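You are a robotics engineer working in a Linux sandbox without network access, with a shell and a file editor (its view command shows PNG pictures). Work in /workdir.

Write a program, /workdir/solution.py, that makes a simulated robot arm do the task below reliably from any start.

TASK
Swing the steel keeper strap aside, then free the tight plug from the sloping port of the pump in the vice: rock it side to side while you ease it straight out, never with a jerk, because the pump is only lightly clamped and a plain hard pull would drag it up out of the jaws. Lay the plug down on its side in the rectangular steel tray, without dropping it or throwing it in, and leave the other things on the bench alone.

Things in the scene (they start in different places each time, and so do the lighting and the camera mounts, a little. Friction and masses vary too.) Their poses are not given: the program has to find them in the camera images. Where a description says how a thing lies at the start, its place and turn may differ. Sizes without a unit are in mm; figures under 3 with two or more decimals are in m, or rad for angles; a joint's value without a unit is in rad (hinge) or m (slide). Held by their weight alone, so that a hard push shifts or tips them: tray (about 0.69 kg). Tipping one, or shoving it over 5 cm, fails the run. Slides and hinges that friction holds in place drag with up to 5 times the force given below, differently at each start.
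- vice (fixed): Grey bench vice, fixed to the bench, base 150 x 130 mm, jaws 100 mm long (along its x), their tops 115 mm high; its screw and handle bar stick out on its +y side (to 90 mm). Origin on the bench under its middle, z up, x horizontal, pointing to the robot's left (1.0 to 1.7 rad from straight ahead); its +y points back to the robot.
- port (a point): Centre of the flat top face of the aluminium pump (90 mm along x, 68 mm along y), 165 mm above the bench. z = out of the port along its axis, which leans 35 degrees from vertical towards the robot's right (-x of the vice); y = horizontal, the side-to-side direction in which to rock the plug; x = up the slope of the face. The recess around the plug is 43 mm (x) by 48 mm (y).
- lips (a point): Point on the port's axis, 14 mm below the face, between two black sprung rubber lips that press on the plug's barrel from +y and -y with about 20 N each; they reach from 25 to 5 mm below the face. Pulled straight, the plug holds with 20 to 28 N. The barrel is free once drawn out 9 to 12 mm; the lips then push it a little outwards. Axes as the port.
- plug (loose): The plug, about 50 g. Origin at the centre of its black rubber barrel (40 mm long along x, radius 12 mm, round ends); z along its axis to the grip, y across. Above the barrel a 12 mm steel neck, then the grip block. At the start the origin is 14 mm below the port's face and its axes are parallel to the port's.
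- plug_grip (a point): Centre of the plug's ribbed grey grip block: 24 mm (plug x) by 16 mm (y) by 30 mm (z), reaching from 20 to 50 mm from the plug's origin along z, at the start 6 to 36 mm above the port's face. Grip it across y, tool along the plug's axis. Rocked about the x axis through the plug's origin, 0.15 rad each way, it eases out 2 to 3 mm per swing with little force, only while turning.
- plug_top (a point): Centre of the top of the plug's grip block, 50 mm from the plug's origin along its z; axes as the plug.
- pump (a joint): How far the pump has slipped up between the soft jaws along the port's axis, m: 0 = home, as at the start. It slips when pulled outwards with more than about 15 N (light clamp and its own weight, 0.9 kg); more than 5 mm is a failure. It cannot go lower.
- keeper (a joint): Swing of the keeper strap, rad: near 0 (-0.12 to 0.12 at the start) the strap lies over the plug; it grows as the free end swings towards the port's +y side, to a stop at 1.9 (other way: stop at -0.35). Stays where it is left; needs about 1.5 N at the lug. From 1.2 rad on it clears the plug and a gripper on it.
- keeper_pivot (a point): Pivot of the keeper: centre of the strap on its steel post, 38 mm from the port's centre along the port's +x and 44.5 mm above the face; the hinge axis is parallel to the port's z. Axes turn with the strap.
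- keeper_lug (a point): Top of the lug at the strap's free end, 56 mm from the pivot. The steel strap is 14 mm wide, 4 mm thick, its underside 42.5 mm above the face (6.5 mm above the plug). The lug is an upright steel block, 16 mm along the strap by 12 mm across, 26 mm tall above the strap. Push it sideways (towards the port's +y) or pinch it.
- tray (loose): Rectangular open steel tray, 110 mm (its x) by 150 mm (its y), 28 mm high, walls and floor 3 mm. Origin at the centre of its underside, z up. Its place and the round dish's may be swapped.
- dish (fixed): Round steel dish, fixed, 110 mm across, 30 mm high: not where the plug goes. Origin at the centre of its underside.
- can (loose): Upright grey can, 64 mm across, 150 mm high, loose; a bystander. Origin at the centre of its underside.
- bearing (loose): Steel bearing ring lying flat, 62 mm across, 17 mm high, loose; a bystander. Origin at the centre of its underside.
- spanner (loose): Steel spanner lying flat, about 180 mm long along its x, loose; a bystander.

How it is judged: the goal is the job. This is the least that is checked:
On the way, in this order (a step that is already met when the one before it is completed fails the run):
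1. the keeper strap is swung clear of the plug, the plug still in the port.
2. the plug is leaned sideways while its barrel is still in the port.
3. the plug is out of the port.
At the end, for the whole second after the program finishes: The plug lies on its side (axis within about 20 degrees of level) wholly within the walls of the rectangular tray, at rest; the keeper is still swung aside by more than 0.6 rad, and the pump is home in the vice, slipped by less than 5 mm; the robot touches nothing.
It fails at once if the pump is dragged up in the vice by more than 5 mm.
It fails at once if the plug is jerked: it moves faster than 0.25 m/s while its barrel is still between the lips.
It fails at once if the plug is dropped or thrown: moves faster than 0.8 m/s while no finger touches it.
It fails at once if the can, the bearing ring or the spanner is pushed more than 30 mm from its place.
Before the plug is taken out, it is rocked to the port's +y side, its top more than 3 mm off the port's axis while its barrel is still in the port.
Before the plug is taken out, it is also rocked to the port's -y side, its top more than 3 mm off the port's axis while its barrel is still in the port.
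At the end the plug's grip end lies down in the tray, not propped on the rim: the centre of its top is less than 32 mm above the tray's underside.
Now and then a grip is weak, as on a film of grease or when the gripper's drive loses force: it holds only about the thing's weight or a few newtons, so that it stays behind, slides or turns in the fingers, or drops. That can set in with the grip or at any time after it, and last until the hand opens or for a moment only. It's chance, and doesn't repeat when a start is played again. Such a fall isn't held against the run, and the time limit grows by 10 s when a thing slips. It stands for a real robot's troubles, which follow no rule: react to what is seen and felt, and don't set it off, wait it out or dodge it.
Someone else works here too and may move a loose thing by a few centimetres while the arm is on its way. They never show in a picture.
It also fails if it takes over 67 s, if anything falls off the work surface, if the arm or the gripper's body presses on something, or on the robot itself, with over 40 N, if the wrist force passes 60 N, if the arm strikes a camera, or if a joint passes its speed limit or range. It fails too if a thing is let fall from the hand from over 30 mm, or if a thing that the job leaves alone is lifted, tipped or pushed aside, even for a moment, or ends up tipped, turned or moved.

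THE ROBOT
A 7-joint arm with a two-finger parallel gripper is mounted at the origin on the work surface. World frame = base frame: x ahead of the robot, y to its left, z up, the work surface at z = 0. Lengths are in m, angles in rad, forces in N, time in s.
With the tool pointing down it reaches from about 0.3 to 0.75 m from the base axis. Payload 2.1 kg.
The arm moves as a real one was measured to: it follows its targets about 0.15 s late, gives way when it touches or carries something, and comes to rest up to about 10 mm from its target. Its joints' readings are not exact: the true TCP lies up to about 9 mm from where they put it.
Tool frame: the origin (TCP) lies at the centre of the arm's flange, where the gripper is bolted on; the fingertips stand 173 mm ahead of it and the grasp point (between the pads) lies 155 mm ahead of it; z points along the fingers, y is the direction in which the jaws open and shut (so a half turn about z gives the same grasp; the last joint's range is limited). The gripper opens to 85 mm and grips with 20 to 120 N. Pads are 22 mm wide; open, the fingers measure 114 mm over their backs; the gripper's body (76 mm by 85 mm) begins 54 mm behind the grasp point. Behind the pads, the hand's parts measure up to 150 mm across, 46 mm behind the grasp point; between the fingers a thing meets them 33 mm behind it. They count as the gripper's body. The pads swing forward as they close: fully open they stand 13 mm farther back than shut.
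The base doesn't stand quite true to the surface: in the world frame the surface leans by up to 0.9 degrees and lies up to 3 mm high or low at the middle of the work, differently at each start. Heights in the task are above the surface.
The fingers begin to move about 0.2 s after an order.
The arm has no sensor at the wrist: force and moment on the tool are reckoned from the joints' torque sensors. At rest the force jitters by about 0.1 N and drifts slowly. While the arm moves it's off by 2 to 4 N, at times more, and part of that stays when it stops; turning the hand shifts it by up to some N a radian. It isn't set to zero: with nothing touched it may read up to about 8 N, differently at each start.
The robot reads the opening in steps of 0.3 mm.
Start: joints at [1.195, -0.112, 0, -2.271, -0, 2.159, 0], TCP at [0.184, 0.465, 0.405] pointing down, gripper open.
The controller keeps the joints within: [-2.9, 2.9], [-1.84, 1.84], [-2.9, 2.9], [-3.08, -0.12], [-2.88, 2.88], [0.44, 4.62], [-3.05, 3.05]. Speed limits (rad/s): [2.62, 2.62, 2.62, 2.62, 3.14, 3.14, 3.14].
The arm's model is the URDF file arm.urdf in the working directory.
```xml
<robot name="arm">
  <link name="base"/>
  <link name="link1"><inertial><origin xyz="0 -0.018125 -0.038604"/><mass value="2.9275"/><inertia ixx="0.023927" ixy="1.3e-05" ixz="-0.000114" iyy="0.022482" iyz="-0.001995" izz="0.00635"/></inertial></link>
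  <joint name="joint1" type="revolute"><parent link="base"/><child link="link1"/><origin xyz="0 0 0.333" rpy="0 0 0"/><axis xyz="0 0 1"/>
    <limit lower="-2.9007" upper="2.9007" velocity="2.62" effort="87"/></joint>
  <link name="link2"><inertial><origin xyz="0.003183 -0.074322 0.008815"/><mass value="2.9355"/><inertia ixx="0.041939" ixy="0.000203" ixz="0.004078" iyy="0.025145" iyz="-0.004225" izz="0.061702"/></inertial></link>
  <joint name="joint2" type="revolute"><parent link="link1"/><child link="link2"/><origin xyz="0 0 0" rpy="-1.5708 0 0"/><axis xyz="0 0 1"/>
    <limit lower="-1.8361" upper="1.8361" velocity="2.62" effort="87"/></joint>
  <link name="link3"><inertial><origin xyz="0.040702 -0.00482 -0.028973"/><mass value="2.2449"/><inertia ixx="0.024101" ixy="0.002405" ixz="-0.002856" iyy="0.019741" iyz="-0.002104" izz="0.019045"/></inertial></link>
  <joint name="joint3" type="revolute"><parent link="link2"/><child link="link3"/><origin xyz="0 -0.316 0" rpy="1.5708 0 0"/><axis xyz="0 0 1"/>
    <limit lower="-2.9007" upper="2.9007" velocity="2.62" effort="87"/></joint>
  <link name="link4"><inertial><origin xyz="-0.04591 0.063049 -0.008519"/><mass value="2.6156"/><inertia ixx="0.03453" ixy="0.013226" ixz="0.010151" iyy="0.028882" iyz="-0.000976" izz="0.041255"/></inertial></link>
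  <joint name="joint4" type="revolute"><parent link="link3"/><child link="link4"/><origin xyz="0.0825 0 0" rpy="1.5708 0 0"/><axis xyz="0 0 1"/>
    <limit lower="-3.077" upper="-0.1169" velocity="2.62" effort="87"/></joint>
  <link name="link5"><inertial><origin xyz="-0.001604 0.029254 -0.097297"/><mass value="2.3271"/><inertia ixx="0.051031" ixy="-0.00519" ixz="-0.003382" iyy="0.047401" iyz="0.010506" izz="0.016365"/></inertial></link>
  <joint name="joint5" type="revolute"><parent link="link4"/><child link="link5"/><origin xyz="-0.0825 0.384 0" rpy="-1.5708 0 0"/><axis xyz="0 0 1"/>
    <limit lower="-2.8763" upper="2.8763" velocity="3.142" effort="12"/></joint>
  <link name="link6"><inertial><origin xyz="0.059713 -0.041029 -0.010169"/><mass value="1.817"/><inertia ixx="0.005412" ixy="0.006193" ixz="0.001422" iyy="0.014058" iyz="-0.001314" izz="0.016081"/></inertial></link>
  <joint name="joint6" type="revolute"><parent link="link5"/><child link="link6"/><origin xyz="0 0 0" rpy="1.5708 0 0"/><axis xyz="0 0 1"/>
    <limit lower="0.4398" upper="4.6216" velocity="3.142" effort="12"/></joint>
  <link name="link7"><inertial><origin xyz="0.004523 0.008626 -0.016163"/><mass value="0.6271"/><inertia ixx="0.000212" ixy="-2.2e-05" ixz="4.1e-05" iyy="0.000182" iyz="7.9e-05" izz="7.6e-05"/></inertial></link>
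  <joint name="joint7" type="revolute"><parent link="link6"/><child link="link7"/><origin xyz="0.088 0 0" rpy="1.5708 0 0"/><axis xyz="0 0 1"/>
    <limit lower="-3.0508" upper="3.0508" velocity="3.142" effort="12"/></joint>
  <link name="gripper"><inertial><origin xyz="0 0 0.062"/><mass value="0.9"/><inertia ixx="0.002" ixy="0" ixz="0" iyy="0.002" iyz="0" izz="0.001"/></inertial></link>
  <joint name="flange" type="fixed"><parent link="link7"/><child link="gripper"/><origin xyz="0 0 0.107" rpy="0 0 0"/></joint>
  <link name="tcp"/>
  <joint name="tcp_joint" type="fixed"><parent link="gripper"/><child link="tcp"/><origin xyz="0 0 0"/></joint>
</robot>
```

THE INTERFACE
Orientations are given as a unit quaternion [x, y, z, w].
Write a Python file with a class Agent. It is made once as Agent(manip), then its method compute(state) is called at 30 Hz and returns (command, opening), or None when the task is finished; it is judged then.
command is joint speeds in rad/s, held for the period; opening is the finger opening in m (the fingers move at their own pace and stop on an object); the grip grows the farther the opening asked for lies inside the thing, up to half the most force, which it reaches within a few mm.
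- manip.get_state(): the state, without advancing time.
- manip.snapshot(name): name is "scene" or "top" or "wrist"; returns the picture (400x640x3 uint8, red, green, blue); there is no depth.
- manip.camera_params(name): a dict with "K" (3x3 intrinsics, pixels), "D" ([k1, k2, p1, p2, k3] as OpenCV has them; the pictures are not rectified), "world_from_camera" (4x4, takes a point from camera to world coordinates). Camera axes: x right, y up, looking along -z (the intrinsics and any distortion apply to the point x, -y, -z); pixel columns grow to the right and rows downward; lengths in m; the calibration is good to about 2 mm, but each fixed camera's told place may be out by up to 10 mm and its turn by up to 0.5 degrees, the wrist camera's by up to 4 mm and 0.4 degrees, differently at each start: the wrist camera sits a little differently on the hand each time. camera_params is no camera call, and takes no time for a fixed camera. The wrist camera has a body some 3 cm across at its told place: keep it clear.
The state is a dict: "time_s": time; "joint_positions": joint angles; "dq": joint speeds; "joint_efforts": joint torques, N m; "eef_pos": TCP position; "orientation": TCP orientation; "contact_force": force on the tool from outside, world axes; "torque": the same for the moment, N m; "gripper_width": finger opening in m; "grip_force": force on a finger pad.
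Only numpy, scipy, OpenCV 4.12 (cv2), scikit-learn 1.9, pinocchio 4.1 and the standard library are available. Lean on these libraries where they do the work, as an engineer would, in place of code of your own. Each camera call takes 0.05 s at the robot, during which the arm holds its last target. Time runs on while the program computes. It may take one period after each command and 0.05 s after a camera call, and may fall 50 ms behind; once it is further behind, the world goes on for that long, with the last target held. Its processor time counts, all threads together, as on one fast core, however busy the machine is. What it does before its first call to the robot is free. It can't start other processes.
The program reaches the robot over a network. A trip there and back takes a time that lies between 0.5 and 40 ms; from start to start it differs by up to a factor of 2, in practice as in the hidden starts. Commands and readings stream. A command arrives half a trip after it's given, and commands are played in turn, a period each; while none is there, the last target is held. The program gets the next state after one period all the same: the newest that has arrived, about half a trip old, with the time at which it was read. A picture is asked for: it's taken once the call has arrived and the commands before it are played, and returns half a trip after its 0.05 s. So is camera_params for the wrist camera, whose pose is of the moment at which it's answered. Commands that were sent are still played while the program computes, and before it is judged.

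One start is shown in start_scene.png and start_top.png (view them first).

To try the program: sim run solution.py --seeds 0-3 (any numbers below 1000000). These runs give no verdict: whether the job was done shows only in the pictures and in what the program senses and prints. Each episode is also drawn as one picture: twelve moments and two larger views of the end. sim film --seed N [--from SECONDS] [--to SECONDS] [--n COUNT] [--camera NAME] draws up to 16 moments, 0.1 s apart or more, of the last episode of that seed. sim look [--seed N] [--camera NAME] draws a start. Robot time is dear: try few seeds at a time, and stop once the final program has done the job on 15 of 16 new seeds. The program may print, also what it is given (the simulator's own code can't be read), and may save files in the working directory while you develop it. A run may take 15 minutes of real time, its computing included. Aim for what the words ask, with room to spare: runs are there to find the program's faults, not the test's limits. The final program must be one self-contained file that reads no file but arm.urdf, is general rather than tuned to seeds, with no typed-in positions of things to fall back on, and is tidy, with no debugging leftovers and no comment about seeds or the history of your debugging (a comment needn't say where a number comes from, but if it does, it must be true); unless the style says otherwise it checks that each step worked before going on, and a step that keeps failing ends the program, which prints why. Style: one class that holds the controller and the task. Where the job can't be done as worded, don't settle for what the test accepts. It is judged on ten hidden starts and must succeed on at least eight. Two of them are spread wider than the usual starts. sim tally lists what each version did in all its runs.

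View /workdir/start_scene.png

View /workdir/start_top.png

```bash
cd /workdir; ls -la; sim --help; sim run --help; sim look --help; sim film --help; nproc; python -V
```

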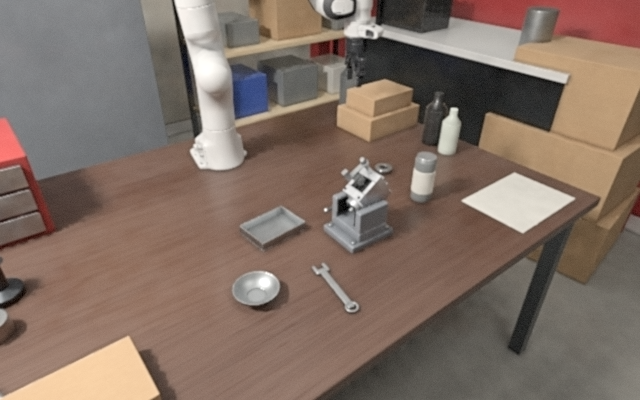

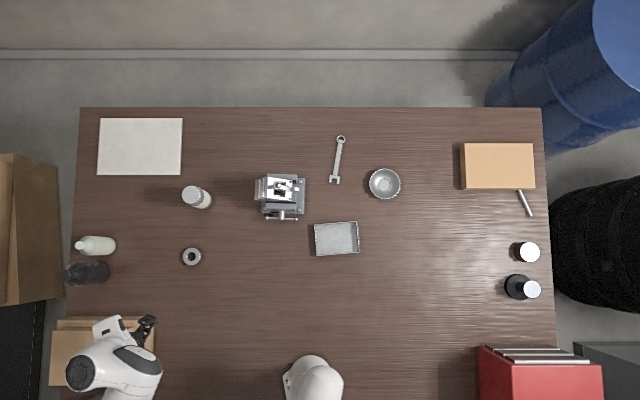

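```text
total 676
drwxr-xr-x  3 agent agent   4096 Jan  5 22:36 .
drwxr-xr-x 23 root  root    4096 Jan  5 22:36 ..
-rw-r--r--  1 agent agent   3543 Jan  1  1970 arm.urdf
drwxr-xr-x  2 agent agent   4096 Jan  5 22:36 pics
-rw-r--r--  1 agent agent 347821 Jan  1  1970 start_scene.png
-rw-r--r--  1 agent agent 324470 Jan  1  1970 start_top.png
usage: sim [-h] {run,look,film,tally} ...

positional arguments:
  {run,look,film,tally}

options:
  -h, --help            show this help message and exit
usage: sim run [-h] [--seeds SEEDS] [--film] program

positional arguments:
  program

options:
  -h, --help     show this help message and exit
  --seeds SEEDS
  --film
usage: sim look [-h] [--seed SEED] [--camera CAMERA]

options:
  -h, --help       show this help message and exit
  --seed SEED
  --camera CAMERA
usage: sim film [-h] [--seed SEED] [--from START] [--to STOP] [--n N]
                [--camera CAMERA]

options:
  -h, --help       show this help message and exit
  --seed SEED
  --from START
  --to STOP
  --n N
  --camera CAMERA
4
Python 3.13.15
```

```bash
cd /workdir; for s in 1 2 3 4 5 6; do sim look --seed $s --camera top; done; sim look --seed 1 --camera wrist; sim look --seed 1; ls pics; sim tally
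```

```text
picture: /workdir/pics/look_1.png
picture: /workdir/pics/look_2.png
picture: /workdir/pics/look_3.png
picture: /workdir/pics/look_4.png
picture: /workdir/pics/look_5.png
picture: /workdir/pics/look_6.png
picture: /workdir/pics/look_7.png
picture: /workdir/pics/look_8.png
look_1.png
look_2.png
look_3.png
look_4.png
look_5.png
look_6.png
look_7.png
look_8.png
no runs yet
```

```bash
cd /workdir; python -c "
import cv2,numpy as np
im=[cv2.imread(f'pics/look_{i}.png') for i in range(1,9)]
print([i.shape for i in im])
cv2.imwrite('m.png',np.vstack([np.hstack(im[i:i+2]) for i in range(0,8,2)]))"
```

View /workdir/m.png

```text
[(400, 640, 3), (400, 640, 3), (400, 640, 3), (400, 640, 3), (400, 640, 3), (400, 640, 3), (400, 640, 3), (400, 640, 3)]
```

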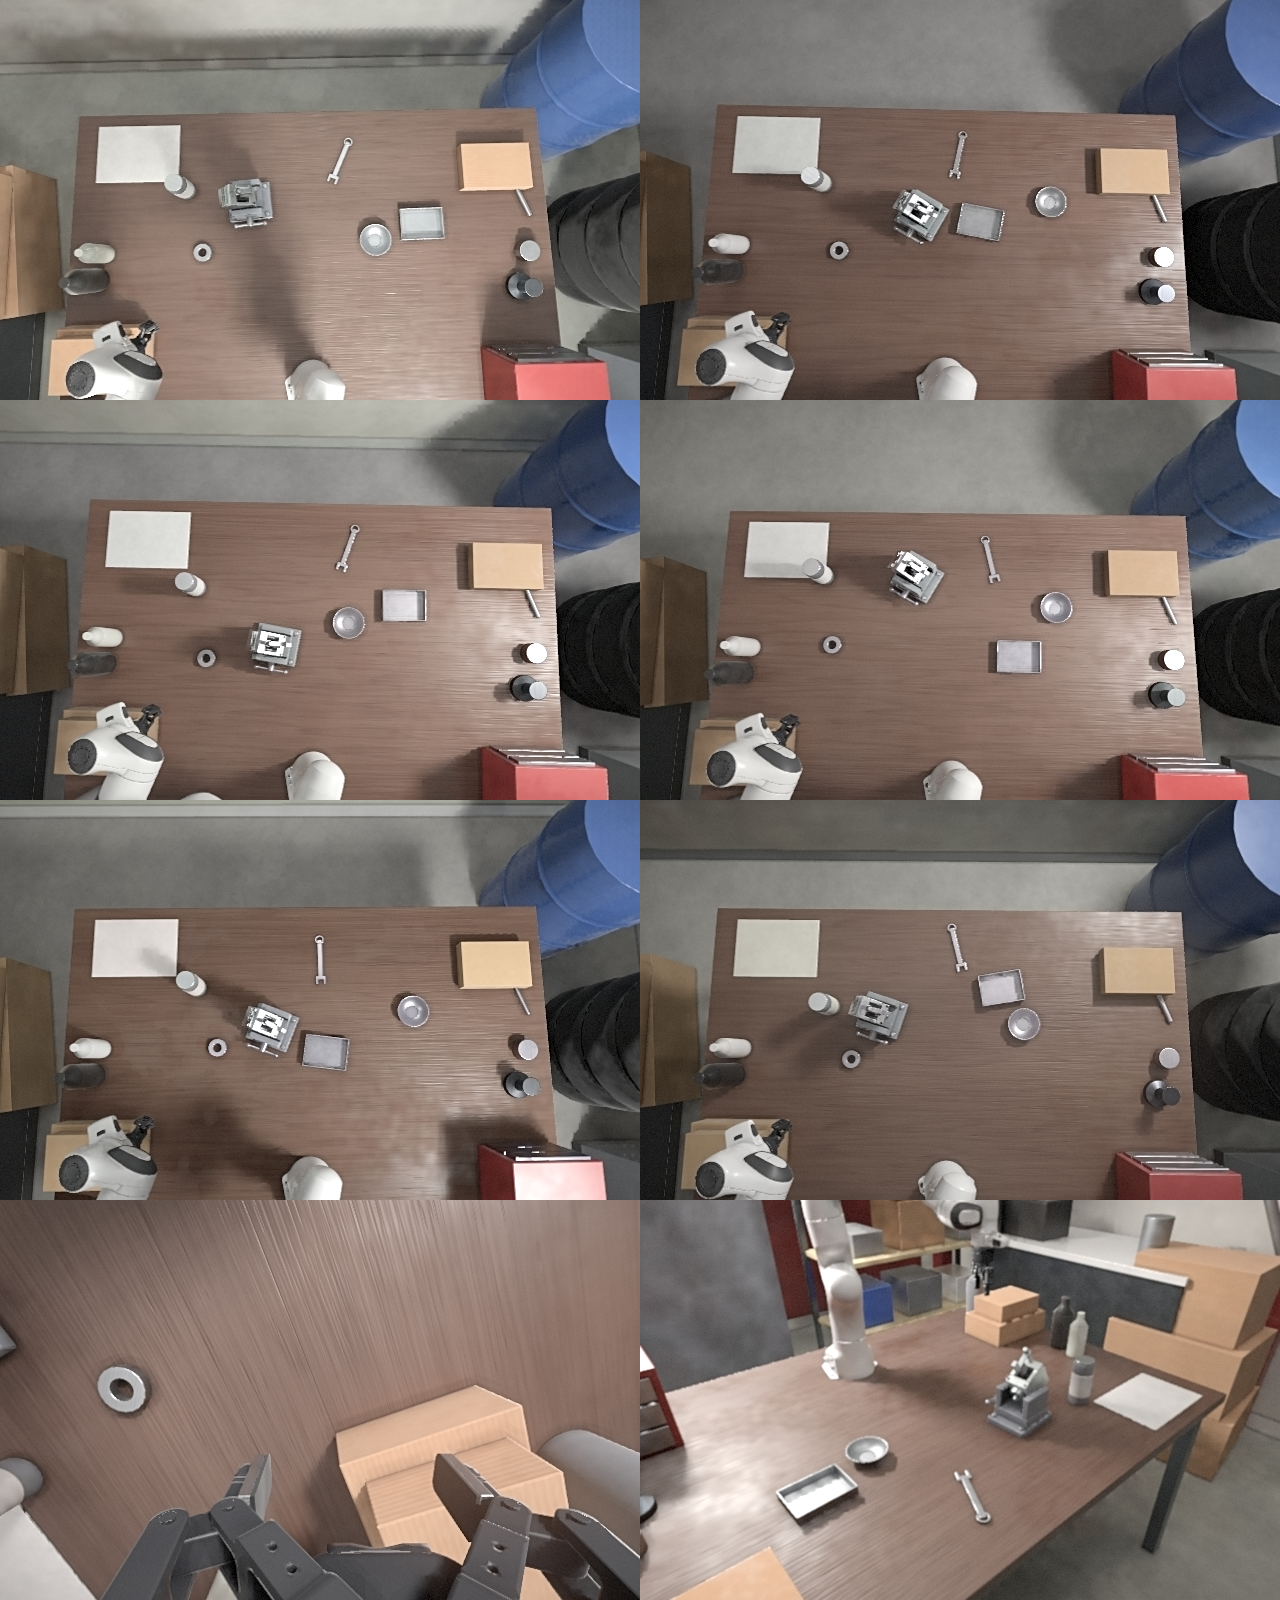

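```bash
cd /workdir; mkdir -p d; cat > p0.py <<'E'
import numpy as np, pickle, time, glob
class Agent:
    def __init__(s,m): s.m=m
    def compute(s,st):
        np.set_printoptions(precision=4,suppress=True)
        d={n:(s.m.snapshot(n),s.m.camera_params(n)) for n in ('scene','top','wrist')}
        d['st']=st
        tag=abs(hash(tuple(np.round(np.array(d['top'][1]['world_from_camera'])[:3,3],5))))%100000
        pickle.dump(d,open(f'd/p0_{tag}.pkl','wb'))
        print(tag,st)
        for n in ('scene','top','wrist'): print(n,d[n][1])
        return None
E
sim run p0.py --seeds 0-1; ls d
```

```text
seed 0: ran (1.49 s)
  peaks (forces smoothed over 0.04 s; joint_speed as a share of its limit): {'wrist_N': 0.02, 'joint_speed': 0.0}
  printed:
    32300 {'time_s': 0.0, 'joint_positions': array([ 1.195 , -0.1123,  0.    , -2.2721, -0.    ,  2.1591,  0.    ]), 'dq': array([-0.0012, -0.0004, -0.0007,  0.0003,  0.0006,  0.0019,  0.0006]), 'joint_efforts': array([  0.4643, -27.5923,   0.3114,  23.157 ,   0.8524,   2.1529,
            -0.037 ]), 'eef_pos': array([0.1834, 0.4648, 0.4044]), 'orientation': array([ 0.8267,  0.5626, -0.0003,  0.0002]), 'contact_force': array([ 1.4805,  1.1755, -1.8624]), 'torque': array([ 0.1482, -0.329 , -0.0909]), 'grip_force': 0.0, 'gripper_width': 0.085412}
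    scene {'K': array([[443.3448,   0.    , 319.6636],
           [  0.    , 443.3448, 197.9283],
           [  0.    ,   0.    ,   1.    ]]), 'D': array([0.0409, 0.    , 0.    , 0.    , 0.    ]), 'world_from_camera': array([[ 0.6461, -0.4137,  0.6414,  1.3265],
           [ 0.7632,  0.3396, -0.5498, -0.6475],
           [ 0.0096,  0.8447,  0.5351,  0.781 ],
           [ 0.    ,  0.    ,  0.    ,  1.    ]])}
    top {'K': array([[403.2368,   0.    , 311.756 ],
           [  0.    , 403.2368, 202.5478],
           [  0.    ,   0.    ,   1.    ]]), 'D': array([-0.0039,  0.    ,  0.    ,  0.    ,  0.    ]), 'world_from_camera': array([[-0.0102,  0.9904, -0.1375,  0.4108],
           [-0.9999, -0.0111, -0.0057, -0.0229],
           [-0.0071,  0.1375,  0.9905,  1.4091],
           [ 0.    ,  0.    ,  0.    ,  1.    ]])}
    wrist {'K': array([[278.1663,   0.    , 316.4611],
           [  0.    , 278.1663, 199.8332],
           [  0.    ,   0.    ,   1.    ]]), 'D': array([0.0112, 0.    , 0.    , 0.    , 0.    ]), 'world_from_camera': array([[-0.9303, -0.35  , -0.1099,  0.1754],
           [ 0.3669, -0.8881, -0.2769,  0.3865],
           [-0.0007, -0.2979,  0.9546,  0.3735],
           [ 0.    ,  0.    ,  0.    ,  1.    ]])}
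seed 1: ran (1.48 s)
  peaks (forces smoothed over 0.04 s; joint_speed as a share of its limit): {'wrist_N': 0.03, 'joint_speed': 0.0}
  printed:
    93814 {'time_s': 0.0, 'joint_positions': array([ 1.195 , -0.1122,  0.    , -2.2721,  0.    ,  2.1591, -0.    ]), 'dq': array([-0.0009, -0.0002,  0.0011,  0.0008,  0.0006,  0.0011,  0.001 ]), 'joint_efforts': array([  0.0737, -26.6586,  -0.0767,  24.0075,   0.6354,   2.8425,
            -0.0499]), 'eef_pos': array([0.1834, 0.4648, 0.4044]), 'orientation': array([ 0.8267,  0.5626, -0.0003,  0.0002]), 'contact_force': array([-0.2863, -2.3113, -0.5124]), 'torque': array([-0.0907,  0.0216, -0.0946]), 'grip_force': 0.0, 'gripper_width': 0.085412}
    scene {'K': array([[443.3448,   0.    , 319.6636],
           [  0.    , 443.3448, 197.9283],
           [  0.    ,   0.    ,   1.    ]]), 'D': array([0.0409, 0.    , 0.    , 0.    , 0.    ]), 'world_from_camera': array([[ 0.6575, -0.3823,  0.6492,  1.34  ],
           [ 0.7534,  0.3324, -0.5673, -0.6606],
           [ 0.0011,  0.8622,  0.5067,  0.7326],
           [ 0.    ,  0.    ,  0.    ,  1.    ]])}
    top {'K': array([[403.2368,   0.    , 311.756 ],
           [  0.    , 403.2368, 202.5478],
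           [  0.    ,   0.    ,   1.    ]]), 'D': array([-0.0039,  0.    ,  0.    ,  0.    ,  0.    ]), 'world_from_camera': array([[-0.0199,  0.9908, -0.1337,  0.4057],
           [-0.9998, -0.0205, -0.0029,  0.0021],
           [-0.0057,  0.1336,  0.991 ,  1.4265],
           [ 0.    ,  0.    ,  0.    ,  1.    ]])}
    wrist {'K': array([[278.1663,   0.    , 316.4611],
           [  0.    , 278.1663, 199.8332],
           [  0.    ,   0.    ,   1.    ]]), 'D': array([0.0112, 0.    , 0.    , 0.    , 0.    ]), 'world_from_camera': array([[-0.9303, -0.35  , -0.1099,  0.1754],
           [ 0.3669, -0.8881, -0.2769,  0.3865],
           [-0.0007, -0.2979,  0.9546,  0.3735],
           [ 0.    ,  0.    ,  0.    ,  1.    ]])}
2 run
p0_32300.pkl
p0_93814.pkl
```

```bash
cd /workdir; cat > t.py <<'E'
import pickle,numpy as np,cv2
from scipy.spatial.transform import Rotation as R
np.set_printoptions(precision=4,suppress=True)
ims=[]
for f in ('32300','93814'):
    d=pickle.load(open(f'd/p0_{f}.pkl','rb'))
    T=np.eye(4);T[:3,:3]=R.from_quat(d['st']['orientation']).as_matrix();T[:3,3]=d['st']['eef_pos']
    print(np.linalg.inv(T)@d['wrist'][1]['world_from_camera'])
    a=cv2.resize(d['top'][0][150:270,200:360],None,fx=5,fy=5,interpolation=cv2.INTER_CUBIC)
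    b=cv2.resize(d['scene'][0][140:260,290:450],None,fx=5,fy=5,interpolation=cv2.INTER_CUBIC)
    ims.append(np.hstack([a,b]))
cv2.imwrite('m.png',np.vstack(ims)[...,::-1])
E
python t.py; ls pics
```

View /workdir/m.png

```text
[[-0.0002 -0.9544 -0.2986 -0.0757]
 [-1.      0.0004 -0.0006  0.0213]
 [ 0.0007  0.2986 -0.9544  0.031 ]
 [ 0.      0.      0.      1.    ]]
[[-0.0002 -0.9544 -0.2986 -0.0757]
 [-1.      0.0003 -0.0006  0.0213]
 [ 0.0007  0.2986 -0.9544  0.031 ]
 [ 0.      0.      0.      1.    ]]
look_1.png
look_2.png
look_3.png
look_4.png
look_5.png
look_6.png
look_7.png
look_8.png
```

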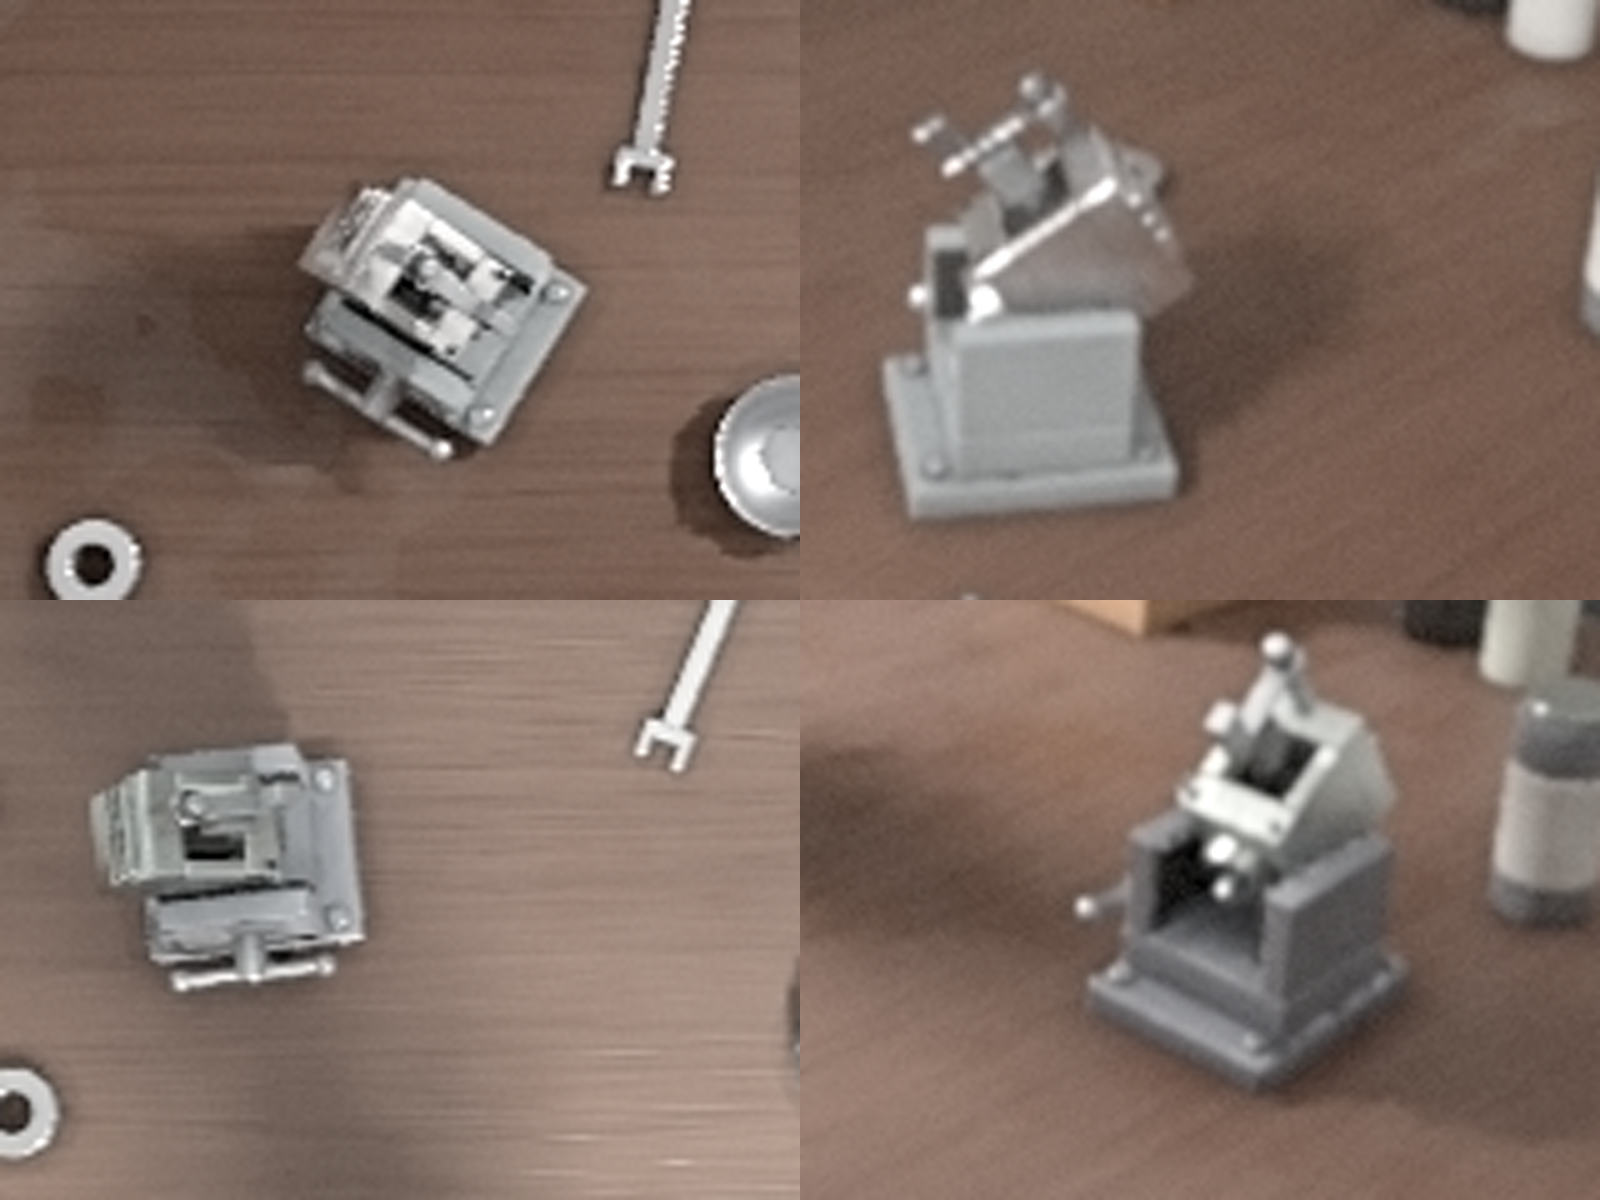

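```bash
cd /workdir; cat > t.py <<'E'
import cv2,numpy as np
o=[]
for i in range(1,9):
    im=cv2.GaussianBlur(cv2.imread(f'pics/look_{i}.png')[...,::-1].astype(np.float32),(0,0),0.8)
    r=(im[...,0]-im[...,1])/(im.mean(2)+10)
    o.append(cv2.applyColorMap(np.clip((r+0.05)*800,0,255).astype(np.uint8),cv2.COLORMAP_TURBO))
cv2.imwrite('m.png',np.vstack([np.hstack(o[i:i+2]) for i in range(0,8,2)]))
E
python t.py
```

View /workdir/m.png

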